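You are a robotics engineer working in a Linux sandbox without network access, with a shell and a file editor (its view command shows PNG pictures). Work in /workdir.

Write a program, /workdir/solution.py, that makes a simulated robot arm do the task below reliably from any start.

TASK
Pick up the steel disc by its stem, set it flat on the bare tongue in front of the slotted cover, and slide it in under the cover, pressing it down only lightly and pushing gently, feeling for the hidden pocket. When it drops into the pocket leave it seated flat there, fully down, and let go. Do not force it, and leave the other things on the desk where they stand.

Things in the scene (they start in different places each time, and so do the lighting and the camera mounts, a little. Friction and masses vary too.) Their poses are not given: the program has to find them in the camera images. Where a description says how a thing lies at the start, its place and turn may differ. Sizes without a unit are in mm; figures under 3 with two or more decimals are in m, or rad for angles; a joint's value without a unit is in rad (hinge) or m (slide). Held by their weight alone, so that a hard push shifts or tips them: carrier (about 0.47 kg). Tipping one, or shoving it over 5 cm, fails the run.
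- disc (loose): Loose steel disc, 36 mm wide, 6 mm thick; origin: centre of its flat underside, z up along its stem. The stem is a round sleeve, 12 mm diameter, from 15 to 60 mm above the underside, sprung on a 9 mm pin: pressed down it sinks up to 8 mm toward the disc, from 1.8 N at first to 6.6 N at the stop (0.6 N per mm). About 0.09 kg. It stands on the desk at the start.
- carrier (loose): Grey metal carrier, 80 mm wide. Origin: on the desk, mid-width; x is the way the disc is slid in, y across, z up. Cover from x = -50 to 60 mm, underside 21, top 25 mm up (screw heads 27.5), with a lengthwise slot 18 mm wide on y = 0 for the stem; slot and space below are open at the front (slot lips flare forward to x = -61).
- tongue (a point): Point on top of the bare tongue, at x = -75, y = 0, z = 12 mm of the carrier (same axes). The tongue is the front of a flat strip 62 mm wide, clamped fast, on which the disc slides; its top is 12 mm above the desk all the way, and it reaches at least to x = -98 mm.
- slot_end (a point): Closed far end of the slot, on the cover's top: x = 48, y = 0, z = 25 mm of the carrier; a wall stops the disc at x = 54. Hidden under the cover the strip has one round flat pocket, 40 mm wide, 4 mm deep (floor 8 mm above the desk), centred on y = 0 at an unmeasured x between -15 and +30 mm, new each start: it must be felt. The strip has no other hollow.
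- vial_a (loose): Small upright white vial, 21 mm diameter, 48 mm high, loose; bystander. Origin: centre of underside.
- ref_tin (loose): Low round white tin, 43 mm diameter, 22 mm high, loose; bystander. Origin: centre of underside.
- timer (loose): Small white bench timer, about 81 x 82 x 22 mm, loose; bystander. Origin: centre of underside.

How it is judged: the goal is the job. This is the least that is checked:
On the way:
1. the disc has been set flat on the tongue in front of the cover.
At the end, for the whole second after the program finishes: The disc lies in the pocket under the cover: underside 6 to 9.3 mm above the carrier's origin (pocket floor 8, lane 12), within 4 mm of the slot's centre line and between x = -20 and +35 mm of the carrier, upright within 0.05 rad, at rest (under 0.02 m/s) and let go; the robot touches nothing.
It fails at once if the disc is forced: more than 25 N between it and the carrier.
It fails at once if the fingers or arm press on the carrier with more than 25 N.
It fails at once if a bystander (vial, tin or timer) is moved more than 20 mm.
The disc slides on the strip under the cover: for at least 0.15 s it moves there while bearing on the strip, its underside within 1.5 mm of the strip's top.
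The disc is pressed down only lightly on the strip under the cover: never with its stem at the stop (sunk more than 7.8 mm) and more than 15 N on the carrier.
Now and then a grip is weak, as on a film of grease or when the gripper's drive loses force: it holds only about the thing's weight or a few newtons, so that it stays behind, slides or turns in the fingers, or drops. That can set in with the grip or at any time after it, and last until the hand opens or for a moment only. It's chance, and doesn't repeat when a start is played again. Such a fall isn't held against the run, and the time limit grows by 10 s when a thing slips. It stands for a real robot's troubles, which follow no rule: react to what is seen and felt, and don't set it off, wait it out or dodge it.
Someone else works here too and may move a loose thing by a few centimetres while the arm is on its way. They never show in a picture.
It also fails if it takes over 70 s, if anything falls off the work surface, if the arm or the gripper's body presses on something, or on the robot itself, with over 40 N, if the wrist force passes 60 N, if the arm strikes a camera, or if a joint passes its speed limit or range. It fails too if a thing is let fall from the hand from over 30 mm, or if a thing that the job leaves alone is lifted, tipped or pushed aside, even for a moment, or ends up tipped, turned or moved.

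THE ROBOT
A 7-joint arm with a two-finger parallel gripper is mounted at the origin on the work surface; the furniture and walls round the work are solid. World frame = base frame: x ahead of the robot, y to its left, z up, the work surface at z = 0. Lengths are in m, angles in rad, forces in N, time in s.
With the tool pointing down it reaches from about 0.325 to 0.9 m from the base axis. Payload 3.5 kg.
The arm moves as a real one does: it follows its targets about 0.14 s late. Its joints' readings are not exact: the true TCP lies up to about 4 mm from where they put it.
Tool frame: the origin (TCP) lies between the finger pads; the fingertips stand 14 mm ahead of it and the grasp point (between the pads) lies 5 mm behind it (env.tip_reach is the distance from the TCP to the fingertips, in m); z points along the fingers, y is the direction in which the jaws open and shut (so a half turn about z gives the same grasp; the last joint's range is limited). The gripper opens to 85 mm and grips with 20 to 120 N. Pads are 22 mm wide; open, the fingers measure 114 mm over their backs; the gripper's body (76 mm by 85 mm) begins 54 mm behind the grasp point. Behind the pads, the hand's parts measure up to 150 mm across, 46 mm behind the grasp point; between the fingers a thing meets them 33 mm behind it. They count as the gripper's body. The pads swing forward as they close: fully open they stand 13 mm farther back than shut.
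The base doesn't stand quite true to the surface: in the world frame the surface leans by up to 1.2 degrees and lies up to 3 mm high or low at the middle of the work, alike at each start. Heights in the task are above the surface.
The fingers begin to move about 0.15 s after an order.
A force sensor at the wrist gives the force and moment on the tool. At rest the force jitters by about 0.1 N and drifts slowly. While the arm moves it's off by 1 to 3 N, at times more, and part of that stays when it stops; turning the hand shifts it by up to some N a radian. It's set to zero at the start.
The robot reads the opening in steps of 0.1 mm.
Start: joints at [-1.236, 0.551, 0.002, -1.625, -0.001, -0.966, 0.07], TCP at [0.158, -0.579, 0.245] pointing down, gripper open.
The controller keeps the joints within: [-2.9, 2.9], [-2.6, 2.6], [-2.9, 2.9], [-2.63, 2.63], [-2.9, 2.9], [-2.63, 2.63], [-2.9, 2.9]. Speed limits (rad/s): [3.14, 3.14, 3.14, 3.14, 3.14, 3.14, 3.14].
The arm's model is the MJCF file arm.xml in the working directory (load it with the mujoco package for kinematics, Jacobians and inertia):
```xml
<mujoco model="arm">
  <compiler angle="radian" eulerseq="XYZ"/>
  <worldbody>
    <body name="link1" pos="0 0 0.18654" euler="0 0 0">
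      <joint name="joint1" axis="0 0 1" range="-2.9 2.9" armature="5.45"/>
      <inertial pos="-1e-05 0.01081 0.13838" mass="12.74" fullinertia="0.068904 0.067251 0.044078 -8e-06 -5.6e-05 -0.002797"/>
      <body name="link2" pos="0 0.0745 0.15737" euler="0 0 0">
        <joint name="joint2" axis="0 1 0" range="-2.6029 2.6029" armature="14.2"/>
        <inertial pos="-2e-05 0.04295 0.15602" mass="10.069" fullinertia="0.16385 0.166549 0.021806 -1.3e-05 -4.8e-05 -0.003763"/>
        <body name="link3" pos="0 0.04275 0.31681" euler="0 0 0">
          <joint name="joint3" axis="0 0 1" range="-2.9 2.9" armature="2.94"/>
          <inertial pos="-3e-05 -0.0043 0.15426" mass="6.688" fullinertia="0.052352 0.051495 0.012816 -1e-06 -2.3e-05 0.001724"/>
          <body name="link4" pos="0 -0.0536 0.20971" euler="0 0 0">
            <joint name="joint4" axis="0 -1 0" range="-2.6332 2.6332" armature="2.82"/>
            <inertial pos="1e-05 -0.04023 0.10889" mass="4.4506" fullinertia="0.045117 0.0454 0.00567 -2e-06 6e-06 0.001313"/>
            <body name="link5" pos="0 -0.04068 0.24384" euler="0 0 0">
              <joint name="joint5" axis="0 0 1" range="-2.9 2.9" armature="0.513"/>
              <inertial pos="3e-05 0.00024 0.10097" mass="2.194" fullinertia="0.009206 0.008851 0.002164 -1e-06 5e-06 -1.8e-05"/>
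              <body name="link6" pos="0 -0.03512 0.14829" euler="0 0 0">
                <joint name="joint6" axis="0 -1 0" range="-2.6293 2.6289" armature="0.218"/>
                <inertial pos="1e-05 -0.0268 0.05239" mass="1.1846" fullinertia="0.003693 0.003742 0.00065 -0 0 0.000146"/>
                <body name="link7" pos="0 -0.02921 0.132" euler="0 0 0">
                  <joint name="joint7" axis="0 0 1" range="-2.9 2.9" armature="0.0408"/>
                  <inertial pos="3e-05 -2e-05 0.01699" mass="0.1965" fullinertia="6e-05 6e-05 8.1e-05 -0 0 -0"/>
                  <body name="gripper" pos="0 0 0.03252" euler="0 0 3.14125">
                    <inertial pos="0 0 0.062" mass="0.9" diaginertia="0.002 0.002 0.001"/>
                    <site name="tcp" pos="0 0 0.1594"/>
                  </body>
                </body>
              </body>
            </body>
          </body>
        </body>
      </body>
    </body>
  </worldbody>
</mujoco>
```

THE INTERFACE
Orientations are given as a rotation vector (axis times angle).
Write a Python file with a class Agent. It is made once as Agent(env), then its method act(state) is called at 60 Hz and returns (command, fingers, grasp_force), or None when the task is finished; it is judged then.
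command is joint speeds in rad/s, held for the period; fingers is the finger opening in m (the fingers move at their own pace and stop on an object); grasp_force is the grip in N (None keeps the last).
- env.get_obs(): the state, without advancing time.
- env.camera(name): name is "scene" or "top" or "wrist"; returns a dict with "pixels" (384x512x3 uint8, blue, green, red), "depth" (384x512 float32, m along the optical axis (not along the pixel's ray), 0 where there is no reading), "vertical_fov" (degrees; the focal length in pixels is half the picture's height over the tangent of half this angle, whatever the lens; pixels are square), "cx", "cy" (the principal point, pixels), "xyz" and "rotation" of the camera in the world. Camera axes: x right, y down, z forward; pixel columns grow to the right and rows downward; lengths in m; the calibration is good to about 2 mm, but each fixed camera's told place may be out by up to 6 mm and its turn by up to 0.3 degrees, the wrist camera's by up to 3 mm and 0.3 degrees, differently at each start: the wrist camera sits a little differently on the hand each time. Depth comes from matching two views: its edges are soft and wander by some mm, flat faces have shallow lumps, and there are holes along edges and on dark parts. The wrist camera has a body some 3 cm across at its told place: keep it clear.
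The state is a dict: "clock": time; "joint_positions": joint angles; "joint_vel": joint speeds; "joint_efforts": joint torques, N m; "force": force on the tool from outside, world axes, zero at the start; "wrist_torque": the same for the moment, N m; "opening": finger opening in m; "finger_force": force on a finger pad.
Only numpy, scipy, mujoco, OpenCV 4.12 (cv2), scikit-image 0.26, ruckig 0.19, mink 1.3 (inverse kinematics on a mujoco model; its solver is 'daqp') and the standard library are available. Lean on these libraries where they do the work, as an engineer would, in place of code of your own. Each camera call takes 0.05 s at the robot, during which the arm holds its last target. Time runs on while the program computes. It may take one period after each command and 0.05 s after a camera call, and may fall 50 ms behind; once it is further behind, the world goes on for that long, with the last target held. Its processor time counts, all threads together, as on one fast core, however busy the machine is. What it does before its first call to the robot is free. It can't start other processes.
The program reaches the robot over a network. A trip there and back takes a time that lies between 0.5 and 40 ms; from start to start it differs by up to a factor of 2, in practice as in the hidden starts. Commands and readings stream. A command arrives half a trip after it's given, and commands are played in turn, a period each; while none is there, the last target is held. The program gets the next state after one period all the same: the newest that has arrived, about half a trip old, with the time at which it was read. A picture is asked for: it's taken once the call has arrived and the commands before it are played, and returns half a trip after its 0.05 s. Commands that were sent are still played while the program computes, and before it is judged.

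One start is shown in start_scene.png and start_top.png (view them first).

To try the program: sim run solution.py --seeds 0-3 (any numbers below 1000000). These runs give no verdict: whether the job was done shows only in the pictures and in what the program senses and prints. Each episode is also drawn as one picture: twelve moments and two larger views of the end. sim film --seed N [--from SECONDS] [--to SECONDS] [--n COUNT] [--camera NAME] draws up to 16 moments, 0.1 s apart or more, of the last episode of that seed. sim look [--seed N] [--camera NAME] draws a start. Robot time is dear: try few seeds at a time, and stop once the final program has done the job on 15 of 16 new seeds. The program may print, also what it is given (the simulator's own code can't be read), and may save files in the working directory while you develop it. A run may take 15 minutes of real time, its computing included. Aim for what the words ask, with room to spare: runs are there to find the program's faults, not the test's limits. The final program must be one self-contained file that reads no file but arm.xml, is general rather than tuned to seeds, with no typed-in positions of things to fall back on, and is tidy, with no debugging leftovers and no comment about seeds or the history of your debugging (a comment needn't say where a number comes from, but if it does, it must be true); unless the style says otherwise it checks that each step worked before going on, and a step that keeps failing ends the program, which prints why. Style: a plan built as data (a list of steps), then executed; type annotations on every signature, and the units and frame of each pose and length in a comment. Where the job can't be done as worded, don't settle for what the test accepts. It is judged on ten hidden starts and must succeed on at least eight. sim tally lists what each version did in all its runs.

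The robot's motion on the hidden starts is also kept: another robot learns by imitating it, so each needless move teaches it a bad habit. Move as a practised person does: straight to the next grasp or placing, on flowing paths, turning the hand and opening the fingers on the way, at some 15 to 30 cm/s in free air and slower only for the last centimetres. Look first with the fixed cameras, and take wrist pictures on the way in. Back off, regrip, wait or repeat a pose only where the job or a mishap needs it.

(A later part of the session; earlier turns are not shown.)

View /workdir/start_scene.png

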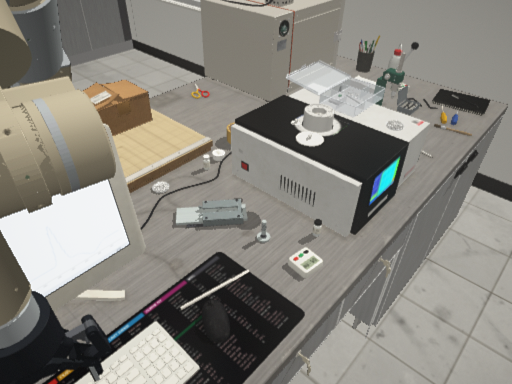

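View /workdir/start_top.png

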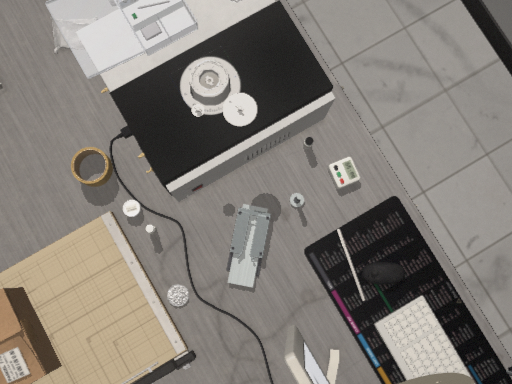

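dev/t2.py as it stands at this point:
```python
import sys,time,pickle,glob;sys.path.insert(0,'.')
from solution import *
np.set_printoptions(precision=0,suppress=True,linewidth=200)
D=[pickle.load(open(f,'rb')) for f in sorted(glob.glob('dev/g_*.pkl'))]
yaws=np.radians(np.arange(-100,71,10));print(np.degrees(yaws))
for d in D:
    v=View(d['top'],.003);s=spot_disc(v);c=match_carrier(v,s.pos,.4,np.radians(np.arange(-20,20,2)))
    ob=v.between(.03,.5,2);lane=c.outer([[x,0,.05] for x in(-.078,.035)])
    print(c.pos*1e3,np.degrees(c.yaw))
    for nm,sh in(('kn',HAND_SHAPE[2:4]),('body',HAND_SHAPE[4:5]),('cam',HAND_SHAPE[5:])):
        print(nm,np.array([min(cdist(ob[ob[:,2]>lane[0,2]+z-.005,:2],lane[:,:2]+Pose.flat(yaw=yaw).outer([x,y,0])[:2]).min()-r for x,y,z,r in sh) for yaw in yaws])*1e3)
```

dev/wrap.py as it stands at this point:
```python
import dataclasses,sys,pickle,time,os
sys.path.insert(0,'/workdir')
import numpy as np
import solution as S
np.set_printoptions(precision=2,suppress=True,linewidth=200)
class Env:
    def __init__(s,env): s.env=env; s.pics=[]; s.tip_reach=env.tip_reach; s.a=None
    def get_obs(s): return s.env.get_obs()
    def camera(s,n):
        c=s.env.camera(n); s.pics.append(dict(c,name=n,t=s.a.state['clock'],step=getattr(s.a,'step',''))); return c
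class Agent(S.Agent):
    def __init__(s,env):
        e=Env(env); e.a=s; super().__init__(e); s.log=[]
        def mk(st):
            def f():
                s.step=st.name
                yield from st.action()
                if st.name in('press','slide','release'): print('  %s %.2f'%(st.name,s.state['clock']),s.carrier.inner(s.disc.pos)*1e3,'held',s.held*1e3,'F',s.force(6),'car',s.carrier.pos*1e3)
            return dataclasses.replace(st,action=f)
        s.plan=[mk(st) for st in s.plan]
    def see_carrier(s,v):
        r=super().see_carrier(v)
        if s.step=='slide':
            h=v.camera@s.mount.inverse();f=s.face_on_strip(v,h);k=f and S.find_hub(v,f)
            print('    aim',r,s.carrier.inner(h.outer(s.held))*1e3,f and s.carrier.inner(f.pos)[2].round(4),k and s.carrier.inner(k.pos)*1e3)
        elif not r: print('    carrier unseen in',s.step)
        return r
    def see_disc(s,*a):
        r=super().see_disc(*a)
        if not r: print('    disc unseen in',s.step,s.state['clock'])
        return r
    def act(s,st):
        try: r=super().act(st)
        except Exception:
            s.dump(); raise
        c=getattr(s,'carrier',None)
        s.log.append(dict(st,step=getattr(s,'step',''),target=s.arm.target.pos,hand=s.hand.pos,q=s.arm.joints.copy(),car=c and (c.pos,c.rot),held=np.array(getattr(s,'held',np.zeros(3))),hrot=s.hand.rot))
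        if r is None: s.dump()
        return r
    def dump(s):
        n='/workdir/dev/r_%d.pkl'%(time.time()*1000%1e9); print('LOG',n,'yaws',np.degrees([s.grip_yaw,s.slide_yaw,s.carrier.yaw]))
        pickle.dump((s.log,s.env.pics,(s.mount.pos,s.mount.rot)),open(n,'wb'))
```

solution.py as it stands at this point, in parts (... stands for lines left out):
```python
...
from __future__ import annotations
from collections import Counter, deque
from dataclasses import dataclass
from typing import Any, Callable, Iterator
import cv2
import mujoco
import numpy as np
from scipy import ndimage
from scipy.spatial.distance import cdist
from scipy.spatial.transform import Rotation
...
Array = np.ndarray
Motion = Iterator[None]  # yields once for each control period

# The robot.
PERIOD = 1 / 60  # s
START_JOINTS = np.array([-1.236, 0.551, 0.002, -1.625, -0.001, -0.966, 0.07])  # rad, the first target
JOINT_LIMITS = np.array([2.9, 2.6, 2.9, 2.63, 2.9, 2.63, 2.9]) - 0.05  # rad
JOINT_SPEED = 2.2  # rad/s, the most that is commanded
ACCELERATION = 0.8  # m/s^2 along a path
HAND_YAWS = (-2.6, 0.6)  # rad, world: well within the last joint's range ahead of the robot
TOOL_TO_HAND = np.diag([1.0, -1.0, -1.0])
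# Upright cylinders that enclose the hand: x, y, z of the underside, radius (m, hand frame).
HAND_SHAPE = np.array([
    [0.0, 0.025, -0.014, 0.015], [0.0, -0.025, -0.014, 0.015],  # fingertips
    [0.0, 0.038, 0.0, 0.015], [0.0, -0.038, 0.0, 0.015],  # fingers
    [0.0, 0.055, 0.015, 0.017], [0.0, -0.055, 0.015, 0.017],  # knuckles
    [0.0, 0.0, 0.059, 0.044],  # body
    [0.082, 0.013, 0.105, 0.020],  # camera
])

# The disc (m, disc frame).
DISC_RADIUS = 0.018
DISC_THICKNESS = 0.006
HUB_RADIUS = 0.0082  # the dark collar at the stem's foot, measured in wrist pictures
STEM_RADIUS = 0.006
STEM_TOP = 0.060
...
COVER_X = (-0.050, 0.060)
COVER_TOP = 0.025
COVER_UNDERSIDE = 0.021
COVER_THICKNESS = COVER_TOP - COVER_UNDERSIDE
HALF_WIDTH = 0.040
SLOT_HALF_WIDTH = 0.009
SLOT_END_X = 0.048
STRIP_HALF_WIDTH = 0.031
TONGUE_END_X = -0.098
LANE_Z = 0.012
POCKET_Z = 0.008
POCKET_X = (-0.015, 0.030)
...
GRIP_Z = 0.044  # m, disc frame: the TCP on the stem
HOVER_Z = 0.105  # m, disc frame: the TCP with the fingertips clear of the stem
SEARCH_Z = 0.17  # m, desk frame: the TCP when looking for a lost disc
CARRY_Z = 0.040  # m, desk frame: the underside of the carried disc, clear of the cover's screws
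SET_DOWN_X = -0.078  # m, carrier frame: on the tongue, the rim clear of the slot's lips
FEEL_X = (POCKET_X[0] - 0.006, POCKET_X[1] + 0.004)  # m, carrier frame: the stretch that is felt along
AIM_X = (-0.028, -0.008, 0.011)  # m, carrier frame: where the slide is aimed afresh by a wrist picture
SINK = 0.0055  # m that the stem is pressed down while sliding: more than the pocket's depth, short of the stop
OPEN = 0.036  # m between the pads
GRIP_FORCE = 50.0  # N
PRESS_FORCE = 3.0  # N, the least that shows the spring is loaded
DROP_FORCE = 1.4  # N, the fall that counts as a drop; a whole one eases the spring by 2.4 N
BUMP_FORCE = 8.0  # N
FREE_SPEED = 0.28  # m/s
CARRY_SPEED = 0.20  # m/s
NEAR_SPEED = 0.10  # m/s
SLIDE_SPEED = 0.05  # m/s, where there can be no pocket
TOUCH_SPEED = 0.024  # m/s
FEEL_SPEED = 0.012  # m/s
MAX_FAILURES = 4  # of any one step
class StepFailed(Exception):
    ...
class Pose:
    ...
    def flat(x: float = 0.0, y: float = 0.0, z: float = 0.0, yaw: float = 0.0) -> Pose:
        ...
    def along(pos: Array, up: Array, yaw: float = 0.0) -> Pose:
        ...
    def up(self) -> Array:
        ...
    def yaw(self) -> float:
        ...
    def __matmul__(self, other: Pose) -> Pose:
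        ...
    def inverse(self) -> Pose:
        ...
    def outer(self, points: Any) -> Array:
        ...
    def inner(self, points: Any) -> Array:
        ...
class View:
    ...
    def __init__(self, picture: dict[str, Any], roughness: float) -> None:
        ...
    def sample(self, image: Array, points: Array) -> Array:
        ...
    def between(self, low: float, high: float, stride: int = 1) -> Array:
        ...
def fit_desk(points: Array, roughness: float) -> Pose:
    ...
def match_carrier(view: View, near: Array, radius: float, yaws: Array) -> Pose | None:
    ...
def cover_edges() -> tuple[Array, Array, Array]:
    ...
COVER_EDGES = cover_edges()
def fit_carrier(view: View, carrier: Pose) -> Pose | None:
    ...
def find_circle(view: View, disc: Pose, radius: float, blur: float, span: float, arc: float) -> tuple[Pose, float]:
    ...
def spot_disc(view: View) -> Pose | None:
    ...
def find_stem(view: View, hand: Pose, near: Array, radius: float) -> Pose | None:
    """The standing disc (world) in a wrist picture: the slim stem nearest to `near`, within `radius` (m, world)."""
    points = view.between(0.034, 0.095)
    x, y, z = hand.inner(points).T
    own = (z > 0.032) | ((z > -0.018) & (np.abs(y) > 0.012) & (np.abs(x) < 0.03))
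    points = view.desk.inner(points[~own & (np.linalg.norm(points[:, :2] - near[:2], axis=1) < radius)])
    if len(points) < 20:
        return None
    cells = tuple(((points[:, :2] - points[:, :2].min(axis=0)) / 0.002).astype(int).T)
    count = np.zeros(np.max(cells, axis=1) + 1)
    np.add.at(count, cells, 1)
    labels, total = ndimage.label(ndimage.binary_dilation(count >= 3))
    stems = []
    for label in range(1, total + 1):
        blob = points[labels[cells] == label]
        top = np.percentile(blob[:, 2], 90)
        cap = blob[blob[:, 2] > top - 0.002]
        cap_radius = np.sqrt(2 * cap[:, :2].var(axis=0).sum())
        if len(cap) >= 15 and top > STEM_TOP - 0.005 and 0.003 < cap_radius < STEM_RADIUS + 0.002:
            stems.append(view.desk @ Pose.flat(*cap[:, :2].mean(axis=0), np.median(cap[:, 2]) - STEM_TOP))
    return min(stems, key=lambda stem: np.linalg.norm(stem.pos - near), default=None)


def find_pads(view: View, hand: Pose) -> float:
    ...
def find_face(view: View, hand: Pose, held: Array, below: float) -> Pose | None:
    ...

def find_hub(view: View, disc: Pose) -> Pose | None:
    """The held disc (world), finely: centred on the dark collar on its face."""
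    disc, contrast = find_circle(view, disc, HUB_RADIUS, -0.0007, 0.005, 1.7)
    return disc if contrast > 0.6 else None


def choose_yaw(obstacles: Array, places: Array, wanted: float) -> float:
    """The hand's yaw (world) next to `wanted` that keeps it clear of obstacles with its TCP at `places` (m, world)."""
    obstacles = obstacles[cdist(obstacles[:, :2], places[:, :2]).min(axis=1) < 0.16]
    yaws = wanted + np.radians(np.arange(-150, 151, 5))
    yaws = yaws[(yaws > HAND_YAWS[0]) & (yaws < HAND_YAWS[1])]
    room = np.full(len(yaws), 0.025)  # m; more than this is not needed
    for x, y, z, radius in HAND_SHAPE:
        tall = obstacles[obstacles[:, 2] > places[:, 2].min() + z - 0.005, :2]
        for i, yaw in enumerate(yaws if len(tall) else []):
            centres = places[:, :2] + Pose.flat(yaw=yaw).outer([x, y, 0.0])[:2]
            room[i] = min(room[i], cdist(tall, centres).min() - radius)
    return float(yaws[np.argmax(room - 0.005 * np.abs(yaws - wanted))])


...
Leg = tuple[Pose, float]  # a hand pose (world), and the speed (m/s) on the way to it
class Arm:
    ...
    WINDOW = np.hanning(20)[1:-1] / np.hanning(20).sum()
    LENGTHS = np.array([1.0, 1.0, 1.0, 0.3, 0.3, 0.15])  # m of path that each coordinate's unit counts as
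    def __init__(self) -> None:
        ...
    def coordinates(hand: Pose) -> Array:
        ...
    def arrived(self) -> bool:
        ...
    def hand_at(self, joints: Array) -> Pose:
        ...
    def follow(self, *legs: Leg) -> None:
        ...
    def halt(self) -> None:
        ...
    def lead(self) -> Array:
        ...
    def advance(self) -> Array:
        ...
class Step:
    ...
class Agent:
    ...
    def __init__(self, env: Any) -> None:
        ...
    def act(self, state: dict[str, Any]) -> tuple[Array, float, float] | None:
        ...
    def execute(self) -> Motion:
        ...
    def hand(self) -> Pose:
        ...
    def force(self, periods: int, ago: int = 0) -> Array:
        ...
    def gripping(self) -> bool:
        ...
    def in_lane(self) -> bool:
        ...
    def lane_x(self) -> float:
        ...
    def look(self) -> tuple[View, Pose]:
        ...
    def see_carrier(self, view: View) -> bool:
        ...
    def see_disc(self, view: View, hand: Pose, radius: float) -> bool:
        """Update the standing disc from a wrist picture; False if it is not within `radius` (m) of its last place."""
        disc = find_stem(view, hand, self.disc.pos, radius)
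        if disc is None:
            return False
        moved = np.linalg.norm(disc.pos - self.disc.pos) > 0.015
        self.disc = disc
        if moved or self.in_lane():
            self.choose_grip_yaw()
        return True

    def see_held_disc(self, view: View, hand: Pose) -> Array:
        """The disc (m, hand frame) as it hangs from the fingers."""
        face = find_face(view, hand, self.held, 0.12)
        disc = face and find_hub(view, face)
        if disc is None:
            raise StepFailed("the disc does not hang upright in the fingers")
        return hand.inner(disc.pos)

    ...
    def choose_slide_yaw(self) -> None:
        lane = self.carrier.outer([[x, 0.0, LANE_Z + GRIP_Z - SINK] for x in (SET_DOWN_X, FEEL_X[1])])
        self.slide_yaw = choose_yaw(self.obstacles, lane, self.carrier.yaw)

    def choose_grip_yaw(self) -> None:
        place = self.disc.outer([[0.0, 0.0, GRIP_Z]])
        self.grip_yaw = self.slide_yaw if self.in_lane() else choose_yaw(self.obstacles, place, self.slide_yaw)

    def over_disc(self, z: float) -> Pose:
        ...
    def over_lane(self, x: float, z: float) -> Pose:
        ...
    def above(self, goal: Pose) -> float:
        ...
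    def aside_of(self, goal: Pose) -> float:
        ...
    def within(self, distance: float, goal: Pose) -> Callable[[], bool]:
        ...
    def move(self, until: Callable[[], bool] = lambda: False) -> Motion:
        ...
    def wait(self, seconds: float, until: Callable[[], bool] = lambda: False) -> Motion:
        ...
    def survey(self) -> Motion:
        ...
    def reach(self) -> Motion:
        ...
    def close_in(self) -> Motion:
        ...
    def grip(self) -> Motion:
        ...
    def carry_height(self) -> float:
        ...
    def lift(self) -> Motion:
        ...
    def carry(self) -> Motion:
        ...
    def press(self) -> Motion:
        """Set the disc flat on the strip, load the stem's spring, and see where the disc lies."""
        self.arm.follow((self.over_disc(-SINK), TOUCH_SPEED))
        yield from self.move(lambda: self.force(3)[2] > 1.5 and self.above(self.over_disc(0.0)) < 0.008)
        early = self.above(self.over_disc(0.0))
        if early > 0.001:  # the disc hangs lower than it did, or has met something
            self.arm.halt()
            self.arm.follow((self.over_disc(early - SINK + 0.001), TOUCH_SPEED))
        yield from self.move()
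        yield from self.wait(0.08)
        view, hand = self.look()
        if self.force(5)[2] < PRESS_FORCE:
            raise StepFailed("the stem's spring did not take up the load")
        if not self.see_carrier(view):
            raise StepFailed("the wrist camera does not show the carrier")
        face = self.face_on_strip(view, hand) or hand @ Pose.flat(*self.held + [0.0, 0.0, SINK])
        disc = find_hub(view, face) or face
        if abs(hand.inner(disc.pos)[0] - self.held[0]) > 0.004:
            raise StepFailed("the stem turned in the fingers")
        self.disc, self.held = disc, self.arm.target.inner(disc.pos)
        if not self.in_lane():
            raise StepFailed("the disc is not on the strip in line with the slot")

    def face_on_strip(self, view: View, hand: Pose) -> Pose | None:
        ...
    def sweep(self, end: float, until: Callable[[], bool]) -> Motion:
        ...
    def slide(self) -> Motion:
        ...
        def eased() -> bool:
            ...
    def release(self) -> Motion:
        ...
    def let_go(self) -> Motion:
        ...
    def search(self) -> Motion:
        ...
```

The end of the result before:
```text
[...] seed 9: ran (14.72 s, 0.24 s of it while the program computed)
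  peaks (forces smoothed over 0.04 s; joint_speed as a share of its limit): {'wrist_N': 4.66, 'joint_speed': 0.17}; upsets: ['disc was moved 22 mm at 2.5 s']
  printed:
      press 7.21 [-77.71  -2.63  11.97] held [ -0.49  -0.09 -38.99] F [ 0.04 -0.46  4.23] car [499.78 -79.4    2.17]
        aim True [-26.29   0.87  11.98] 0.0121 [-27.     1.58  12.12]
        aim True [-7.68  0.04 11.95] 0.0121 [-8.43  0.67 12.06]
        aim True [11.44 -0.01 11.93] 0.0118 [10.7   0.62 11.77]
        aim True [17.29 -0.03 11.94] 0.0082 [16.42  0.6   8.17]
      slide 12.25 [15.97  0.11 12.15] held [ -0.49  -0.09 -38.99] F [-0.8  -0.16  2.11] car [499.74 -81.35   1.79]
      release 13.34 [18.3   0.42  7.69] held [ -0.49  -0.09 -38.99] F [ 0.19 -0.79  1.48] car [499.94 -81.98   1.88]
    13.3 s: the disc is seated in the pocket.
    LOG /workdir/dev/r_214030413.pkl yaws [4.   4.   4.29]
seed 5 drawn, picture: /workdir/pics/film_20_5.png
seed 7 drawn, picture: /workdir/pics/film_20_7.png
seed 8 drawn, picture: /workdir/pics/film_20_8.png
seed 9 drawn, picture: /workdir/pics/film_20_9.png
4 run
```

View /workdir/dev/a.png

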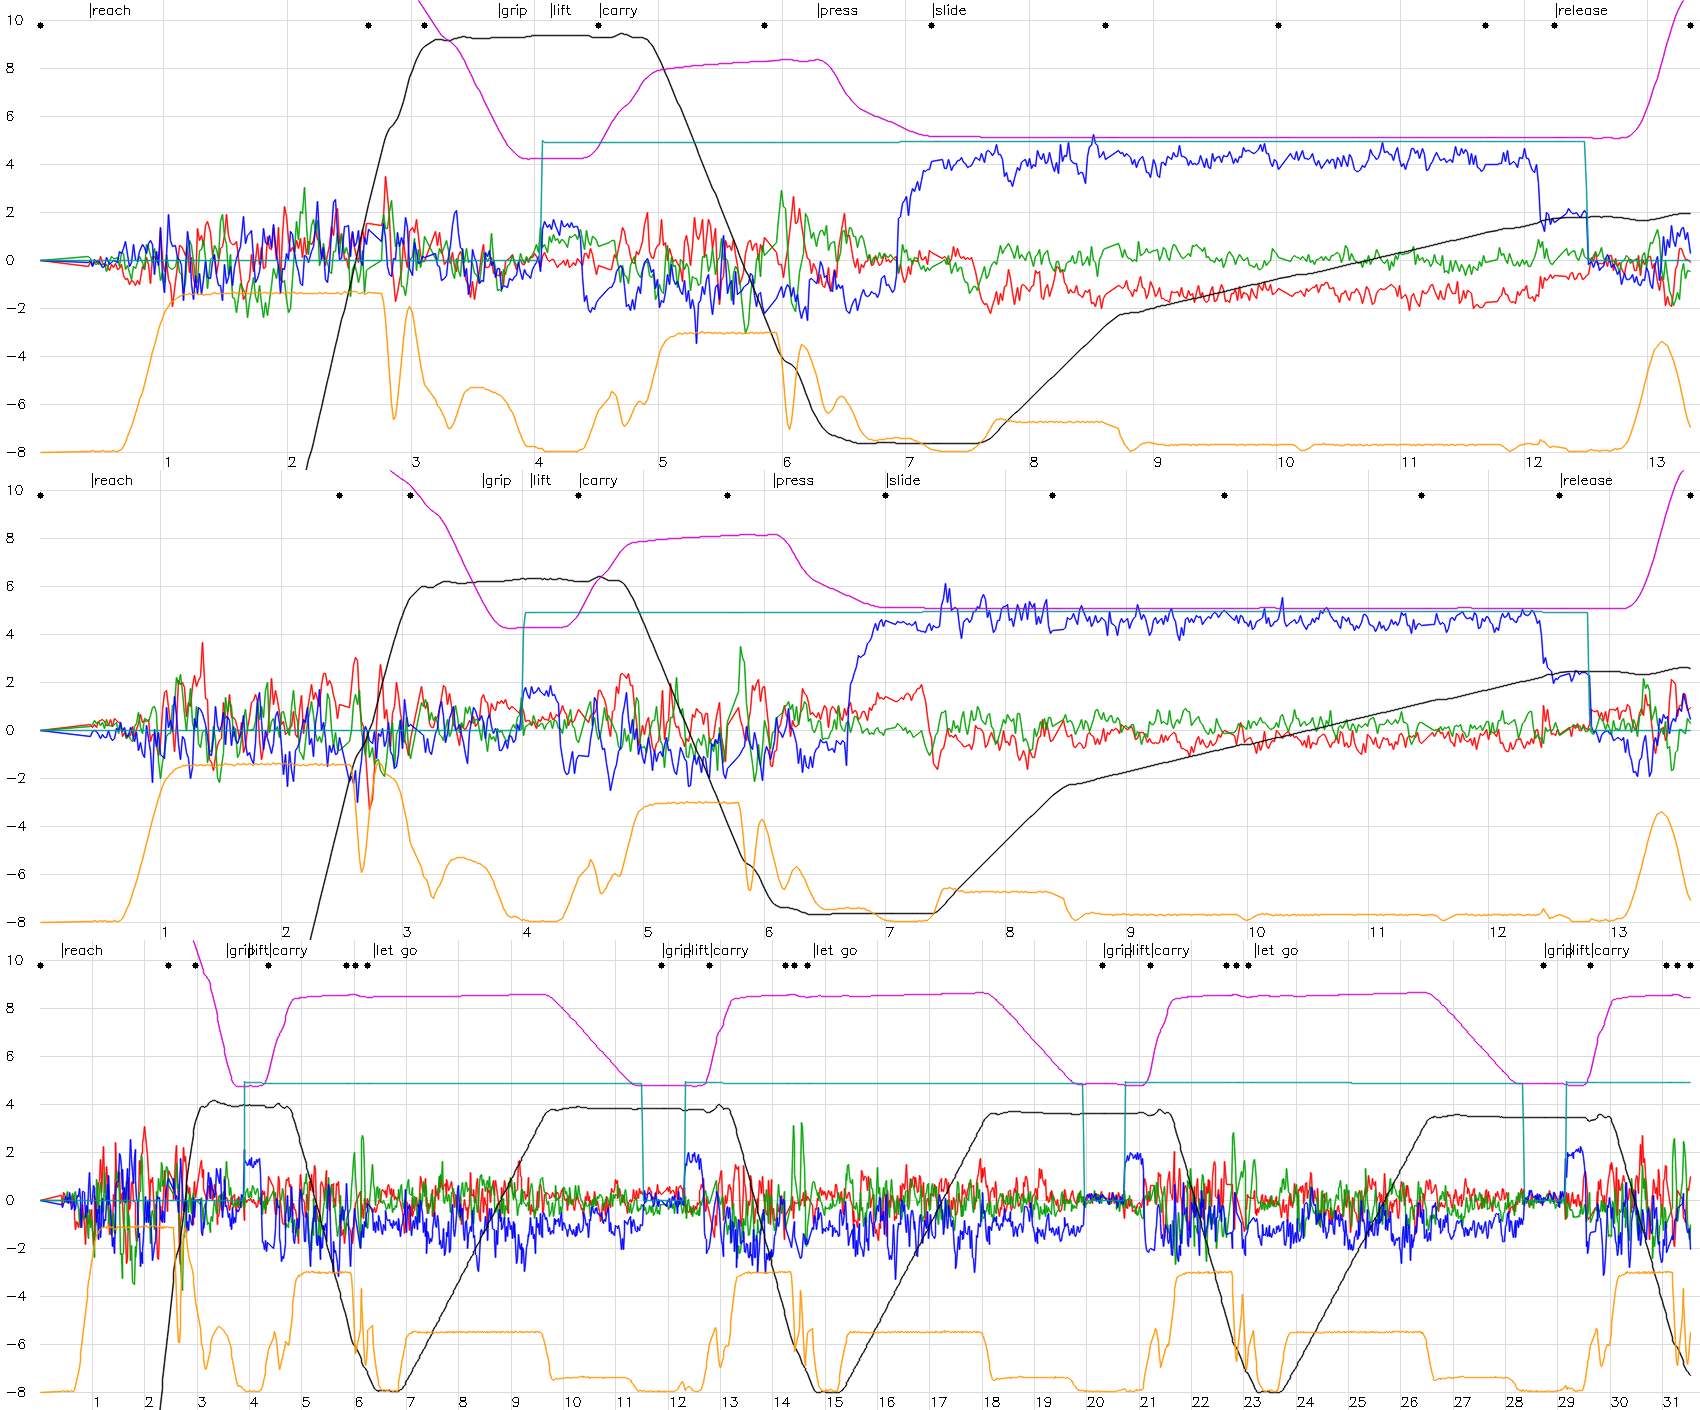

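```bash
cd /workdir; sim film --seed 5 --from 2.4 --to 3.9 --n 8 --camera wrist; cat > dev/t6.py <<'E'
import sys,time,pickle,glob;sys.path.insert(0,'.')
from solution import *
np.set_printoptions(precision=1,suppress=True,linewidth=200)
L,P,M=pickle.load(open('dev/r_214041380.pkl','rb'))
cv2.imwrite('dev/b.png',np.vstack([np.hstack([p['pixels'] for p in P[i:i+3]]) for i in(2,5)]))
for f in sorted(glob.glob('dev/g_*.pkl')):
    d=pickle.load(open(f,'rb'));v=View(d['top'],.003);s=spot_disc(v);c=match_carrier(v,s.pos,.4,np.radians(np.arange(-20,20,2)))
    p=v.between(.03,.5,2);ob=p[~(np.linalg.norm(s.inner(p)[:,:2],axis=1)<.025)&~(np.abs(c.inner(p))<[.075,.055,.045]).all(1)]
    print(s.pos*1e3,c.pos*1e3)
    for pl in (s.outer([[0,0,.044]]),c.outer([[x,0,.05] for x in(-.078,.034)])):
        print('  ',np.array([min(cdist(ob[ob[:,2]>pl[0,2]+z-.005,:2],pl[:,:2]+Pose.flat(yaw=yaw).outer([x,y,0])[:2]).min()-r for x,y,z,r in HAND_SHAPE) for yaw in np.radians(np.arange(-160,31,10))]).round(3)*1e3,np.degrees(choose_yaw(ob,pl,c.yaw)).round())
E
python dev/t6.py
```

View /workdir/dev/b.png

View /workdir/pics/film_20_5.png

```text
picture: /workdir/pics/part_0_5.png
[ 594.2 -277.8    7.4] [518.2  -1.9   2.3]
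   [120. 124. 121. 116. 112. 108. 102.  98.  94.  91.  90.  91.  92.  96.  94.  85.  78.  74.  74.  78.] -2.0
   [ 33.  33.  33.  33.  33.  25.  19.  13.  10.   7.   5.   6.   6.   8.  -3. -13. -17. -18. -19. -18.] -112.0
[ 608.7 -170.9    0.3] [524.7 -62.9  -2.1]
   [75. 75. 71. 66. 63. 61. 58. 52. 48. 47. 47. 48. 49. 46. 35. 27. 22. 18. 18. 21.] -12.0
   [70. 70. 70. 70. 68. 62. 57. 52. 48. 46. 44. 42. 43. 42. 32. 26. 19. 15. 14. 12.] -12.0
[ 471.8 -153.3    0.1] [487.8 -37.3  -0.6]
   [124. 137. 148. 140. 133. 129. 126. 126. 128. 132. 138. 145. 153. 150. 140. 132. 126. 120. 118. 119.] -4.0
   [71. 72. 76. 78. 77. 69. 64. 59. 56. 53. 51. 50. 52. 49. 39. 31. 26. 24. 21. 19.] -4.0
[ 575.6 -140.1   -1.8] [503.6  -4.1  -3.8]
   [85. 85. 85. 85. 84. 75. 69. 63. 60. 58. 58. 60. 63. 59. 49. 39. 32. 27. 27. 30.] -14.0
   [57. 57. 57. 57. 57. 51. 43. 37. 33. 30. 30. 30. 32. 31. 19. 13.  5.  0. -0. -0.] -29.0
[ 668.2 -159.7    0.5] [516.3 -43.7  -2.5]
   [ 13.   9.   5.   2.   3.   4.  -3.  -8. -10. -12. -15. -15. -13. -14. -17. -19. -19. -19. -19. -18.] -112.0
   [56. 56. 56. 56. 56. 49. 42. 37. 32. 29. 28. 29. 33. 28. 21. 14.  6. -1. -3. -1.] -27.0
[ 603.6 -291.2    0.3] [519.6 -51.3  -4.5]
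   [126. 131. 133. 129. 122. 116. 110. 104. 100.  97.  95.  94.  96.  98. 102.  91.  84.  80.  80.  81.] -2.0
   [62. 62. 62. 62. 61. 53. 46. 41. 36. 32. 29. 30. 33. 35. 25. 16.  9.  6.  4.  4.] -22.0
[ 658.7 -237.3   -4.9] [494.7   6.7  -9.3]
   [41. 45. 45. 40. 36. 32. 27. 22. 16. 11.  8.  8. 10. 15. 19. 10.  3.  1. -1.  0.] -22.0
   [54. 54. 54. 54. 48. 40. 33. 29. 27. 27. 27. 26. 27. 25. 16.  8.  0. -4. -4. -4.] -32.0
[ 576.8 -239.2    0.2] [516.8   8.8  -3.4]
   [126. 122. 115. 109. 103.  97.  93.  89.  88.  87.  88.  91.  95. 100.  96.  87.  81.  78.  76.  77.] 4.0
   [ 36.  36.  36.  36.  28.  21.  15.  11.   7.   5.   4.   7.   7.   3.  -9. -18. -19. -18. -18. -18.] -116.0
```

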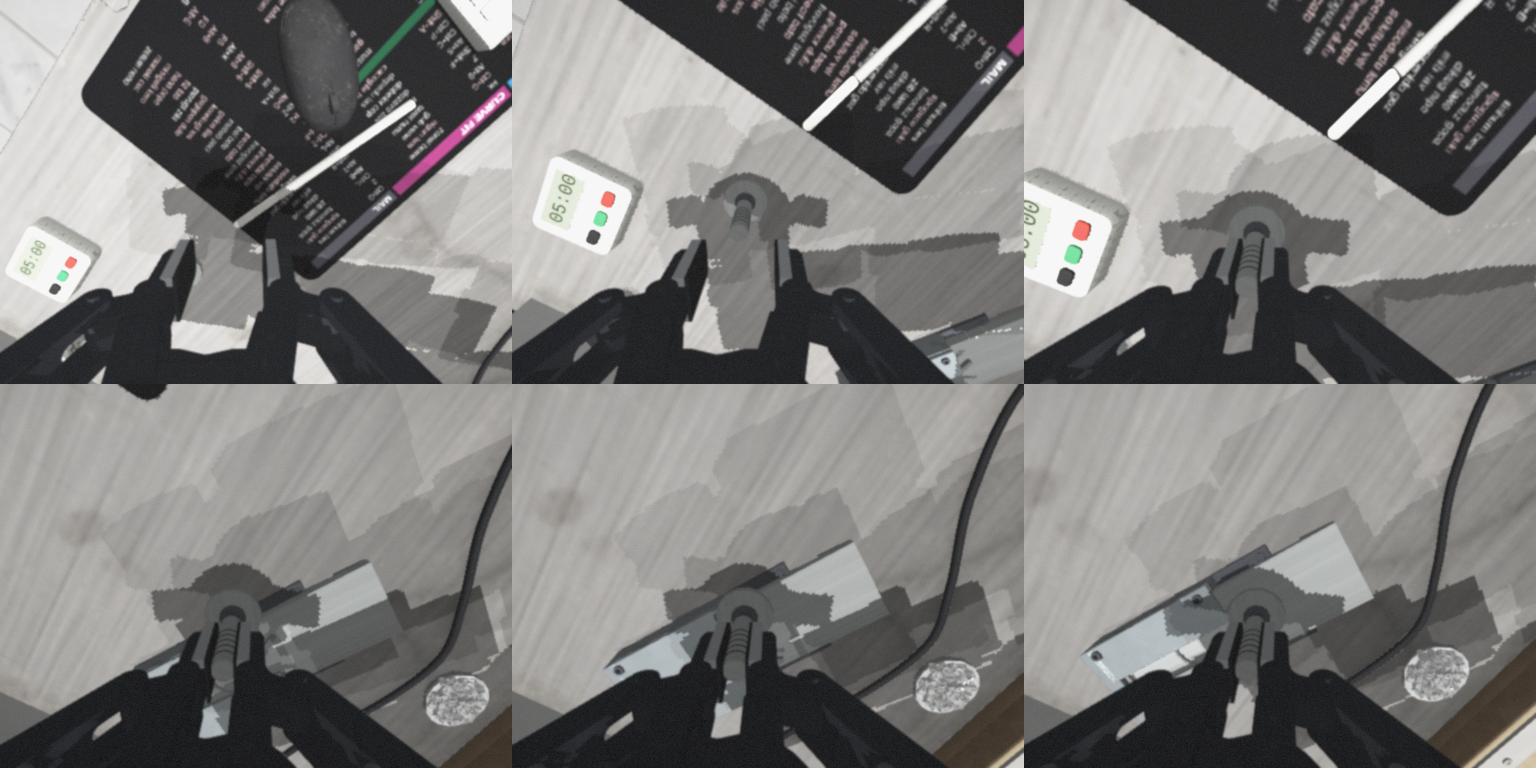

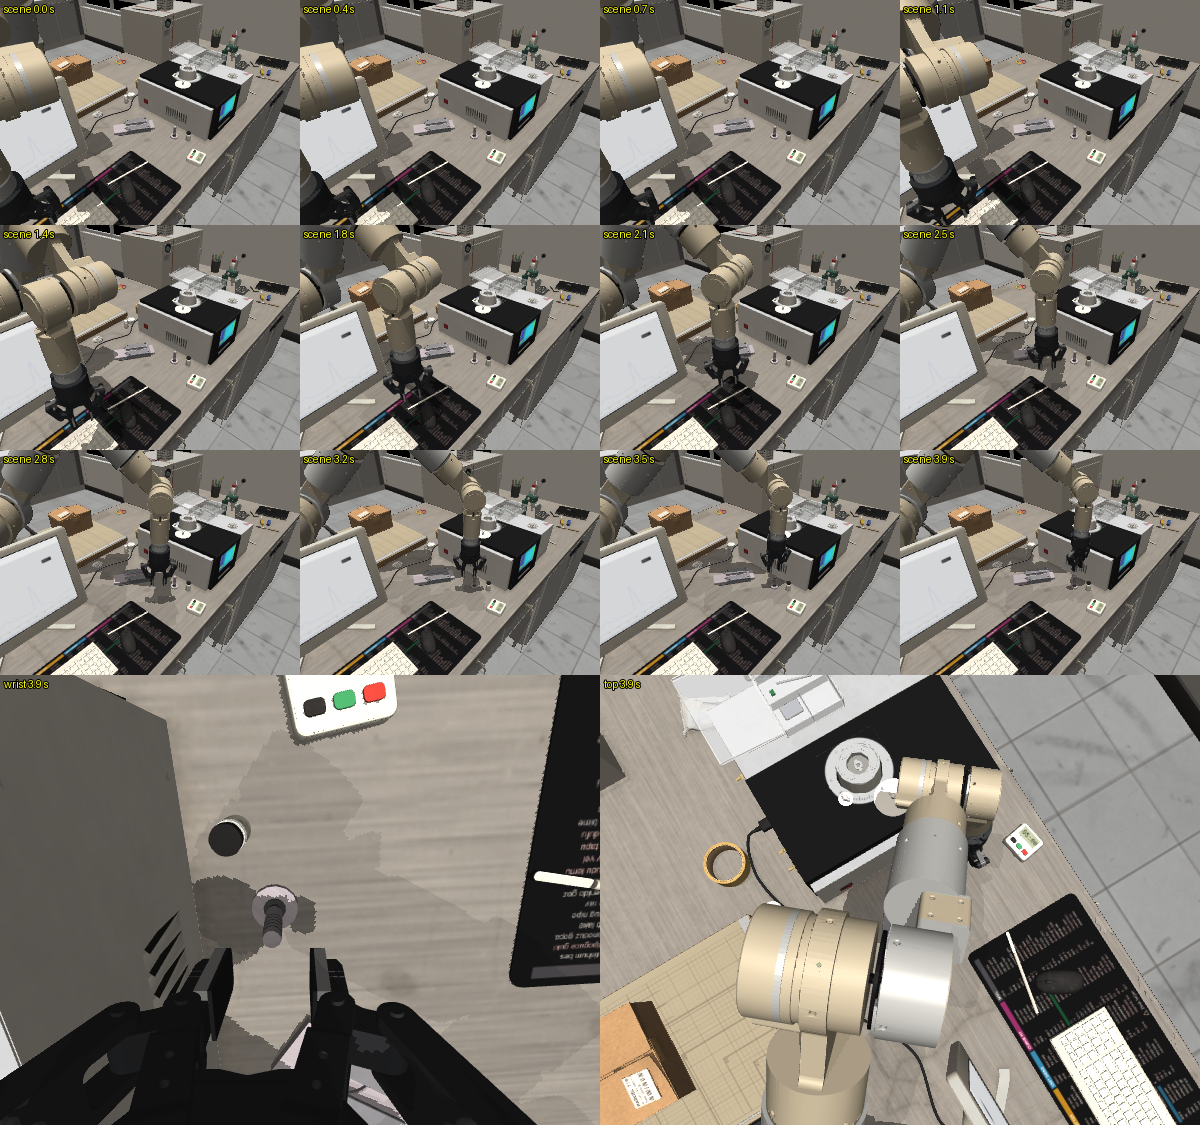

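```bash
cd /workdir; python - <<'E'
s=open('solution.py').read()
def rep(a,b):
    global s
    assert s.count(a)==1,a
    s=s.replace(a,b)
def block(a,b,new):
    global s
    i=s.index(a);j=s.index(b,i);s=s[:i]+new+s[j:]
block("def choose_yaw(","# ------",'''def choose_yaw(obstacles: Array, places: Array, yaws: Array, wanted: float) -> float:
    """Of `yaws` (rad, world), one near `wanted` that keeps the hand clear with its TCP at `places` (m, world)."""
    cell, size, room = 0.004, 100, 0.03  # m, cells, m of clearance beyond which more is of no use
    corner = places[:, :2].mean(axis=0) - cell * size / 2
    index = np.rint((obstacles[:, :2] - corner) / cell).astype(int)
    inside = ((index >= 0) & (index < size)).all(axis=1)
    relief = np.zeros((size, size), np.float32)
    np.maximum.at(relief, tuple(index[inside].T), obstacles[inside, 2])
    relief = cv2.morphologyEx(relief, cv2.MORPH_CLOSE, np.ones((5, 5), np.uint8))
    cost = (0.006 * (yaws - wanted)) ** 2
    for x, y, z, radius in HAND_SHAPE:
        free = (relief < places[:, 2].min() + z - 0.005).astype(np.uint8)
        distance = cv2.distanceTransform(free, cv2.DIST_L2, 5) - cv2.distanceTransform(1 - free, cv2.DIST_L2, 5)
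        offsets = np.c_[x * np.cos(yaws) - y * np.sin(yaws), x * np.sin(yaws) + y * np.cos(yaws)]
        centres = (places[:, None, :2] + offsets - corner) / cell
        clear = ndimage.map_coordinates(distance, np.moveaxis(centres, -1, 0), order=1).min(axis=0) * cell - radius
        cost += np.maximum(room - clear, 0) ** 2
    return float(yaws[np.argmin(cost)])


''')
rep("HAND_YAWS = (-2.6, 0.6)  # rad, world: well within the last joint's range ahead of the robot\n","")
rep("OPEN = 0.036  # m between the pads\n","""GRIP_YAWS = np.arange(-2.75, 0.6, 0.05)  # rad, world: within the last joint's range ahead of the robot
SLIDE_YAWS = np.arange(-1.0, 0.5, 0.05)  # rad, carrier frame: the wrist camera sees the cover past the fingers
OPEN = 0.030  # m between the pads
""")
rep("choose_yaw(self.obstacles, lane, self.carrier.yaw)","choose_yaw(self.obstacles, lane, self.carrier.yaw + SLIDE_YAWS, self.carrier.yaw)")
rep("""        self.grip_yaw = self.slide_yaw if self.in_lane() else choose_yaw(self.obstacles, place, self.slide_yaw)""",
"""        yaws = np.array([self.slide_yaw]) if self.in_lane() else GRIP_YAWS
        self.grip_yaw = choose_yaw(self.obstacles, place, yaws, self.slide_yaw)""")
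rep("[0.0, 0.025, -0.014, 0.015], [0.0, -0.025, -0.014, 0.015]","[0.0, 0.020, -0.014, 0.013], [0.0, -0.020, -0.014, 0.013]")
rep("[0.0, 0.038, 0.0, 0.015], [0.0, -0.038, 0.0, 0.015]","[0.0, 0.030, 0.005, 0.014], [0.0, -0.030, 0.005, 0.014]")
rep("[0.0, 0.055, 0.015, 0.017], [0.0, -0.055, 0.015, 0.017]","[0.0, 0.052, 0.020, 0.017], [0.0, -0.052, 0.020, 0.017]")
rep("0.105, 0.020]","0.105, 0.019]")
rep("(np.abs(y) > 0.012)","(np.abs(y) > 0.010)")
rep("find_stem(view, hand, self.disc.pos, radius)","find_stem(view, hand @ Pose.flat(y=self.pads[1]), self.disc.pos, radius)")
rep("self.arm.target.inner(disc.pos)","hand.inner(disc.pos)")
rep("""        if moved or self.in_lane():""","""        if moved or self.lost:""")
open('solution.py','w').write(s)
w=open('dev/wrap.py').read()
w=w.replace("        r=super().see_disc(*a)\n","        o=s.disc.pos;y=s.grip_yaw;r=super().see_disc(*a)\n        if r and s.step!='release': print('    disc',s.disc.pos*1e3,'shift',(s.disc.pos-o)*1e3,np.degrees([y,s.grip_yaw]))\n")
open('dev/wrap.py','w').write(w)
E
cat > dev/t6.py <<'E'
import sys,time,pickle,glob;sys.path.insert(0,'.')
from solution import *
np.set_printoptions(precision=1,suppress=True,linewidth=200)
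for f in sorted(glob.glob('dev/g_*.pkl')):
    d=pickle.load(open(f,'rb'));v=View(d['top'],.003);s=spot_disc(v);c=match_carrier(v,s.pos,.4,np.radians(np.arange(-20,20,2)))
    p=v.between(.03,.5,2);ob=p[~(np.linalg.norm(s.inner(p)[:,:2],axis=1)<.025)&~(np.abs(c.inner(p))<[.075,.055,.045]).all(1)]
    t=time.time();y=choose_yaw(ob,c.outer([[x,0,.05] for x in(-.078,.034)]),c.yaw+SLIDE_YAWS,c.yaw);t=time.time()-t
    print(s.pos*1e3,c.pos*1e3,np.degrees([c.yaw,y]),np.degrees([choose_yaw(ob,s.outer([[dx,dy,.044]]),GRIP_YAWS,y) for dx,dy in((0,0),(.015,0),(0,.015),(-.015,0),(0,-.015))]),t)
E
python dev/t6.py;  mv dev/r_*.pkl dev/old; sim run dev/wrap.py --seeds 5,7
```

```text
[ 594.2 -277.8    7.4] [518.2  -1.9   2.3] [ -2. -45.] [-45.8 -45.8 -45.8 -45.8 -45.8] 0.0017366409301757812
[ 608.7 -170.9    0.3] [524.7 -62.9  -2.1] [-12.  -14.9] [-14.3 -25.8 -22.9 -14.3 -14.3] 0.001528024673461914
[ 471.8 -153.3    0.1] [487.8 -37.3  -0.6] [-4.  -9.7] [-8.6 -8.6 -8.6 -8.6 -8.6] 0.0015616416931152344
[ 575.6 -140.1   -1.8] [503.6  -4.1  -3.8] [-14.  -28.3] [-28.6 -28.6 -28.6 -28.6 -28.6] 0.001567840576171875
[ 668.2 -159.7    0.5] [516.3 -43.7  -2.5] [ -2.  -30.6] [-157.6 -154.7 -149.  -143.2 -157.6] 0.0015997886657714844
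[ 603.6 -291.2    0.3] [519.6 -51.3  -4.5] [ -2.  -24.9] [-25.8 -25.8 -25.8 -25.8 -25.8] 0.0015926361083984375
[ 658.7 -237.3   -4.9] [494.7   6.7  -9.3] [-12.  -34.9] [ -31.5 -114.6 -120.3  -34.4  -34.4] 0.001544952392578125
[ 576.8 -239.2    0.2] [516.8   8.8  -3.4] [  4.  -53.3] [-54.4 -54.4 -54.4 -54.4 -54.4] 0.0015838146209716797
seed 5: ran (15.87 s, 0.23 s of it while the program computed)
  peaks (forces smoothed over 0.04 s; joint_speed as a share of its limit): {'wrist_N': 5.07, 'joint_speed': 0.33}
  printed:
        disc [ 666.5  -165.25    0.89] shift [-1.74 -5.53  0.34] [-157.56 -157.56]
        disc [ 667.95 -164.23    1.97] shift [1.45 1.02 1.08] [-157.56 -157.56]
      press 8.36 [-76.17  -1.96  11.9 ] held [ -2.19   2.66 -38.31] F [-0.14  0.63  4.53] car [523.48 -44.52  -0.96]
        aim True [-26.41   0.7   11.94] 0.012 [-26.58   0.92  11.96]
        aim True [-7.71  0.04 11.98] 0.0121 [-7.96  0.47 12.11]
        aim True [11.56 -0.06 11.81] 0.0118 [11.21  0.39 11.84]
        aim True [17.22  0.2  11.78] 0.0079 [16.25  1.36  7.89]
      slide 13.39 [16.03  0.18 12.09] held [ -2.19   2.66 -38.31] F [-1.2  -0.08  2.31] car [523.28 -46.4   -1.22]
      release 14.48 [18.15 -2.32  7.95] held [ -2.19   2.66 -38.31] F [ 0.28 -0.42  1.11] car [523.35 -46.96  -1.52]
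    14.5 s: the disc is seated in the pocket.
    LOG /workdir/dev/r_214159782.pkl yaws [-30.65 -30.65  -5.06]
seed 7: ran (11.77 s, 0.23 s of it while the program computed)
  peaks (forces smoothed over 0.04 s; joint_speed as a share of its limit): {'wrist_N': 4.68, 'joint_speed': 0.16}
  printed:
        disc [ 572.37 -240.05    2.31] shift [-4.41 -0.84  2.13] [-54.43 -54.43]
        disc [ 574.22 -240.43    3.42] shift [ 1.86 -0.38  1.12] [-54.43 -54.43]
      press 7.04 [-77.88  -1.17  11.91] held [ -1.24   2.68 -38.96] F [ 0.19 -0.    5.06] car [518.17   8.4    0.25]
        aim True [-26.77   1.01  11.76] 0.0122 [-26.8    1.29  12.17]
        aim True [-14.84   0.01  11.7 ] 0.008 None
      slide 9.29 [-16.05   0.16  11.96] held [ -1.24   2.68 -38.96] F [-0.39  0.07  2.29] car [518.23   6.87   0.37]
      release 10.39 [-14.45  -1.02   8.02] held [ -1.24   2.68 -38.96] F [-0.49  0.11  1.05] car [518.34   6.18  -0.03]
    10.4 s: the disc is seated in the pocket.
    LOG /workdir/dev/r_214156856.pkl yaws [-53.3  -53.3    3.64]
seed 5 drawn, picture: /workdir/pics/film_22_5.png
seed 7 drawn, picture: /workdir/pics/film_22_7.png
2 run
```

```bash
cd /workdir; cat > dev/t7.py <<'E'
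import sys,time,pickle,glob;sys.path.insert(0,'.')
from solution import *
np.set_printoptions(precision=2,suppress=True,linewidth=200)
rows=[]
for f in sorted(glob.glob('dev/r_*.pkl')):
    L,P,M=pickle.load(open(f,'rb'));M=Pose(*M);c=Pose(*L[-1]['car']);r=[]
    for p in P[-3:]:
        r.append(cv2.resize(p['pixels'][130:280,170:300],None,fx=3.4,fy=3.4,interpolation=cv2.INTER_CUBIC))
    v=View(P[-1],.0008);z=np.nan_to_num(v.height)
    r.append(cv2.resize(cv2.applyColorMap(np.clip(z/.08*255,0,255).astype('u1'),cv2.COLORMAP_TURBO)[130:280,170:300],None,fx=3.4,fy=3.4,interpolation=0))
    rows.append(np.hstack(r))
    q=c.inner(v.between(.03,.075))*1e3;x0=c.inner(L[-1]['hand'])[0]*1e3;q=q[np.hypot(q[:,0]-x0,q[:,1])<11]
    for z in range(30,70,6):
        k=q[(q[:,2]>z)&(q[:,2]<z+6)];print(z,len(k),k.mean(0))
cv2.imwrite('dev/b.png',np.vstack(rows))
E
python dev/t7.py
```

View /workdir/dev/b.png

```text
30 55 [-13.88  -2.49  32.57]
36 52 [-12.96  -3.41  38.9 ]
42 62 [-13.52  -3.31  44.89]
48 69 [-12.74  -2.9   51.08]
54 72 [-13.2   -1.38  57.12]
60 97 [-14.6   -1.65  62.94]
66 203 [-14.42  -0.96  67.85]
30 50 [19.82 -2.84 33.05]
36 43 [19.8  -2.91 39.18]
42 53 [20.07 -3.06 44.88]
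48 57 [20.31 -3.16 51.15]
54 77 [19.28 -3.57 57.05]
60 95 [19.23 -2.75 63.17]
66 192 [18.1  -2.44 67.84]
```

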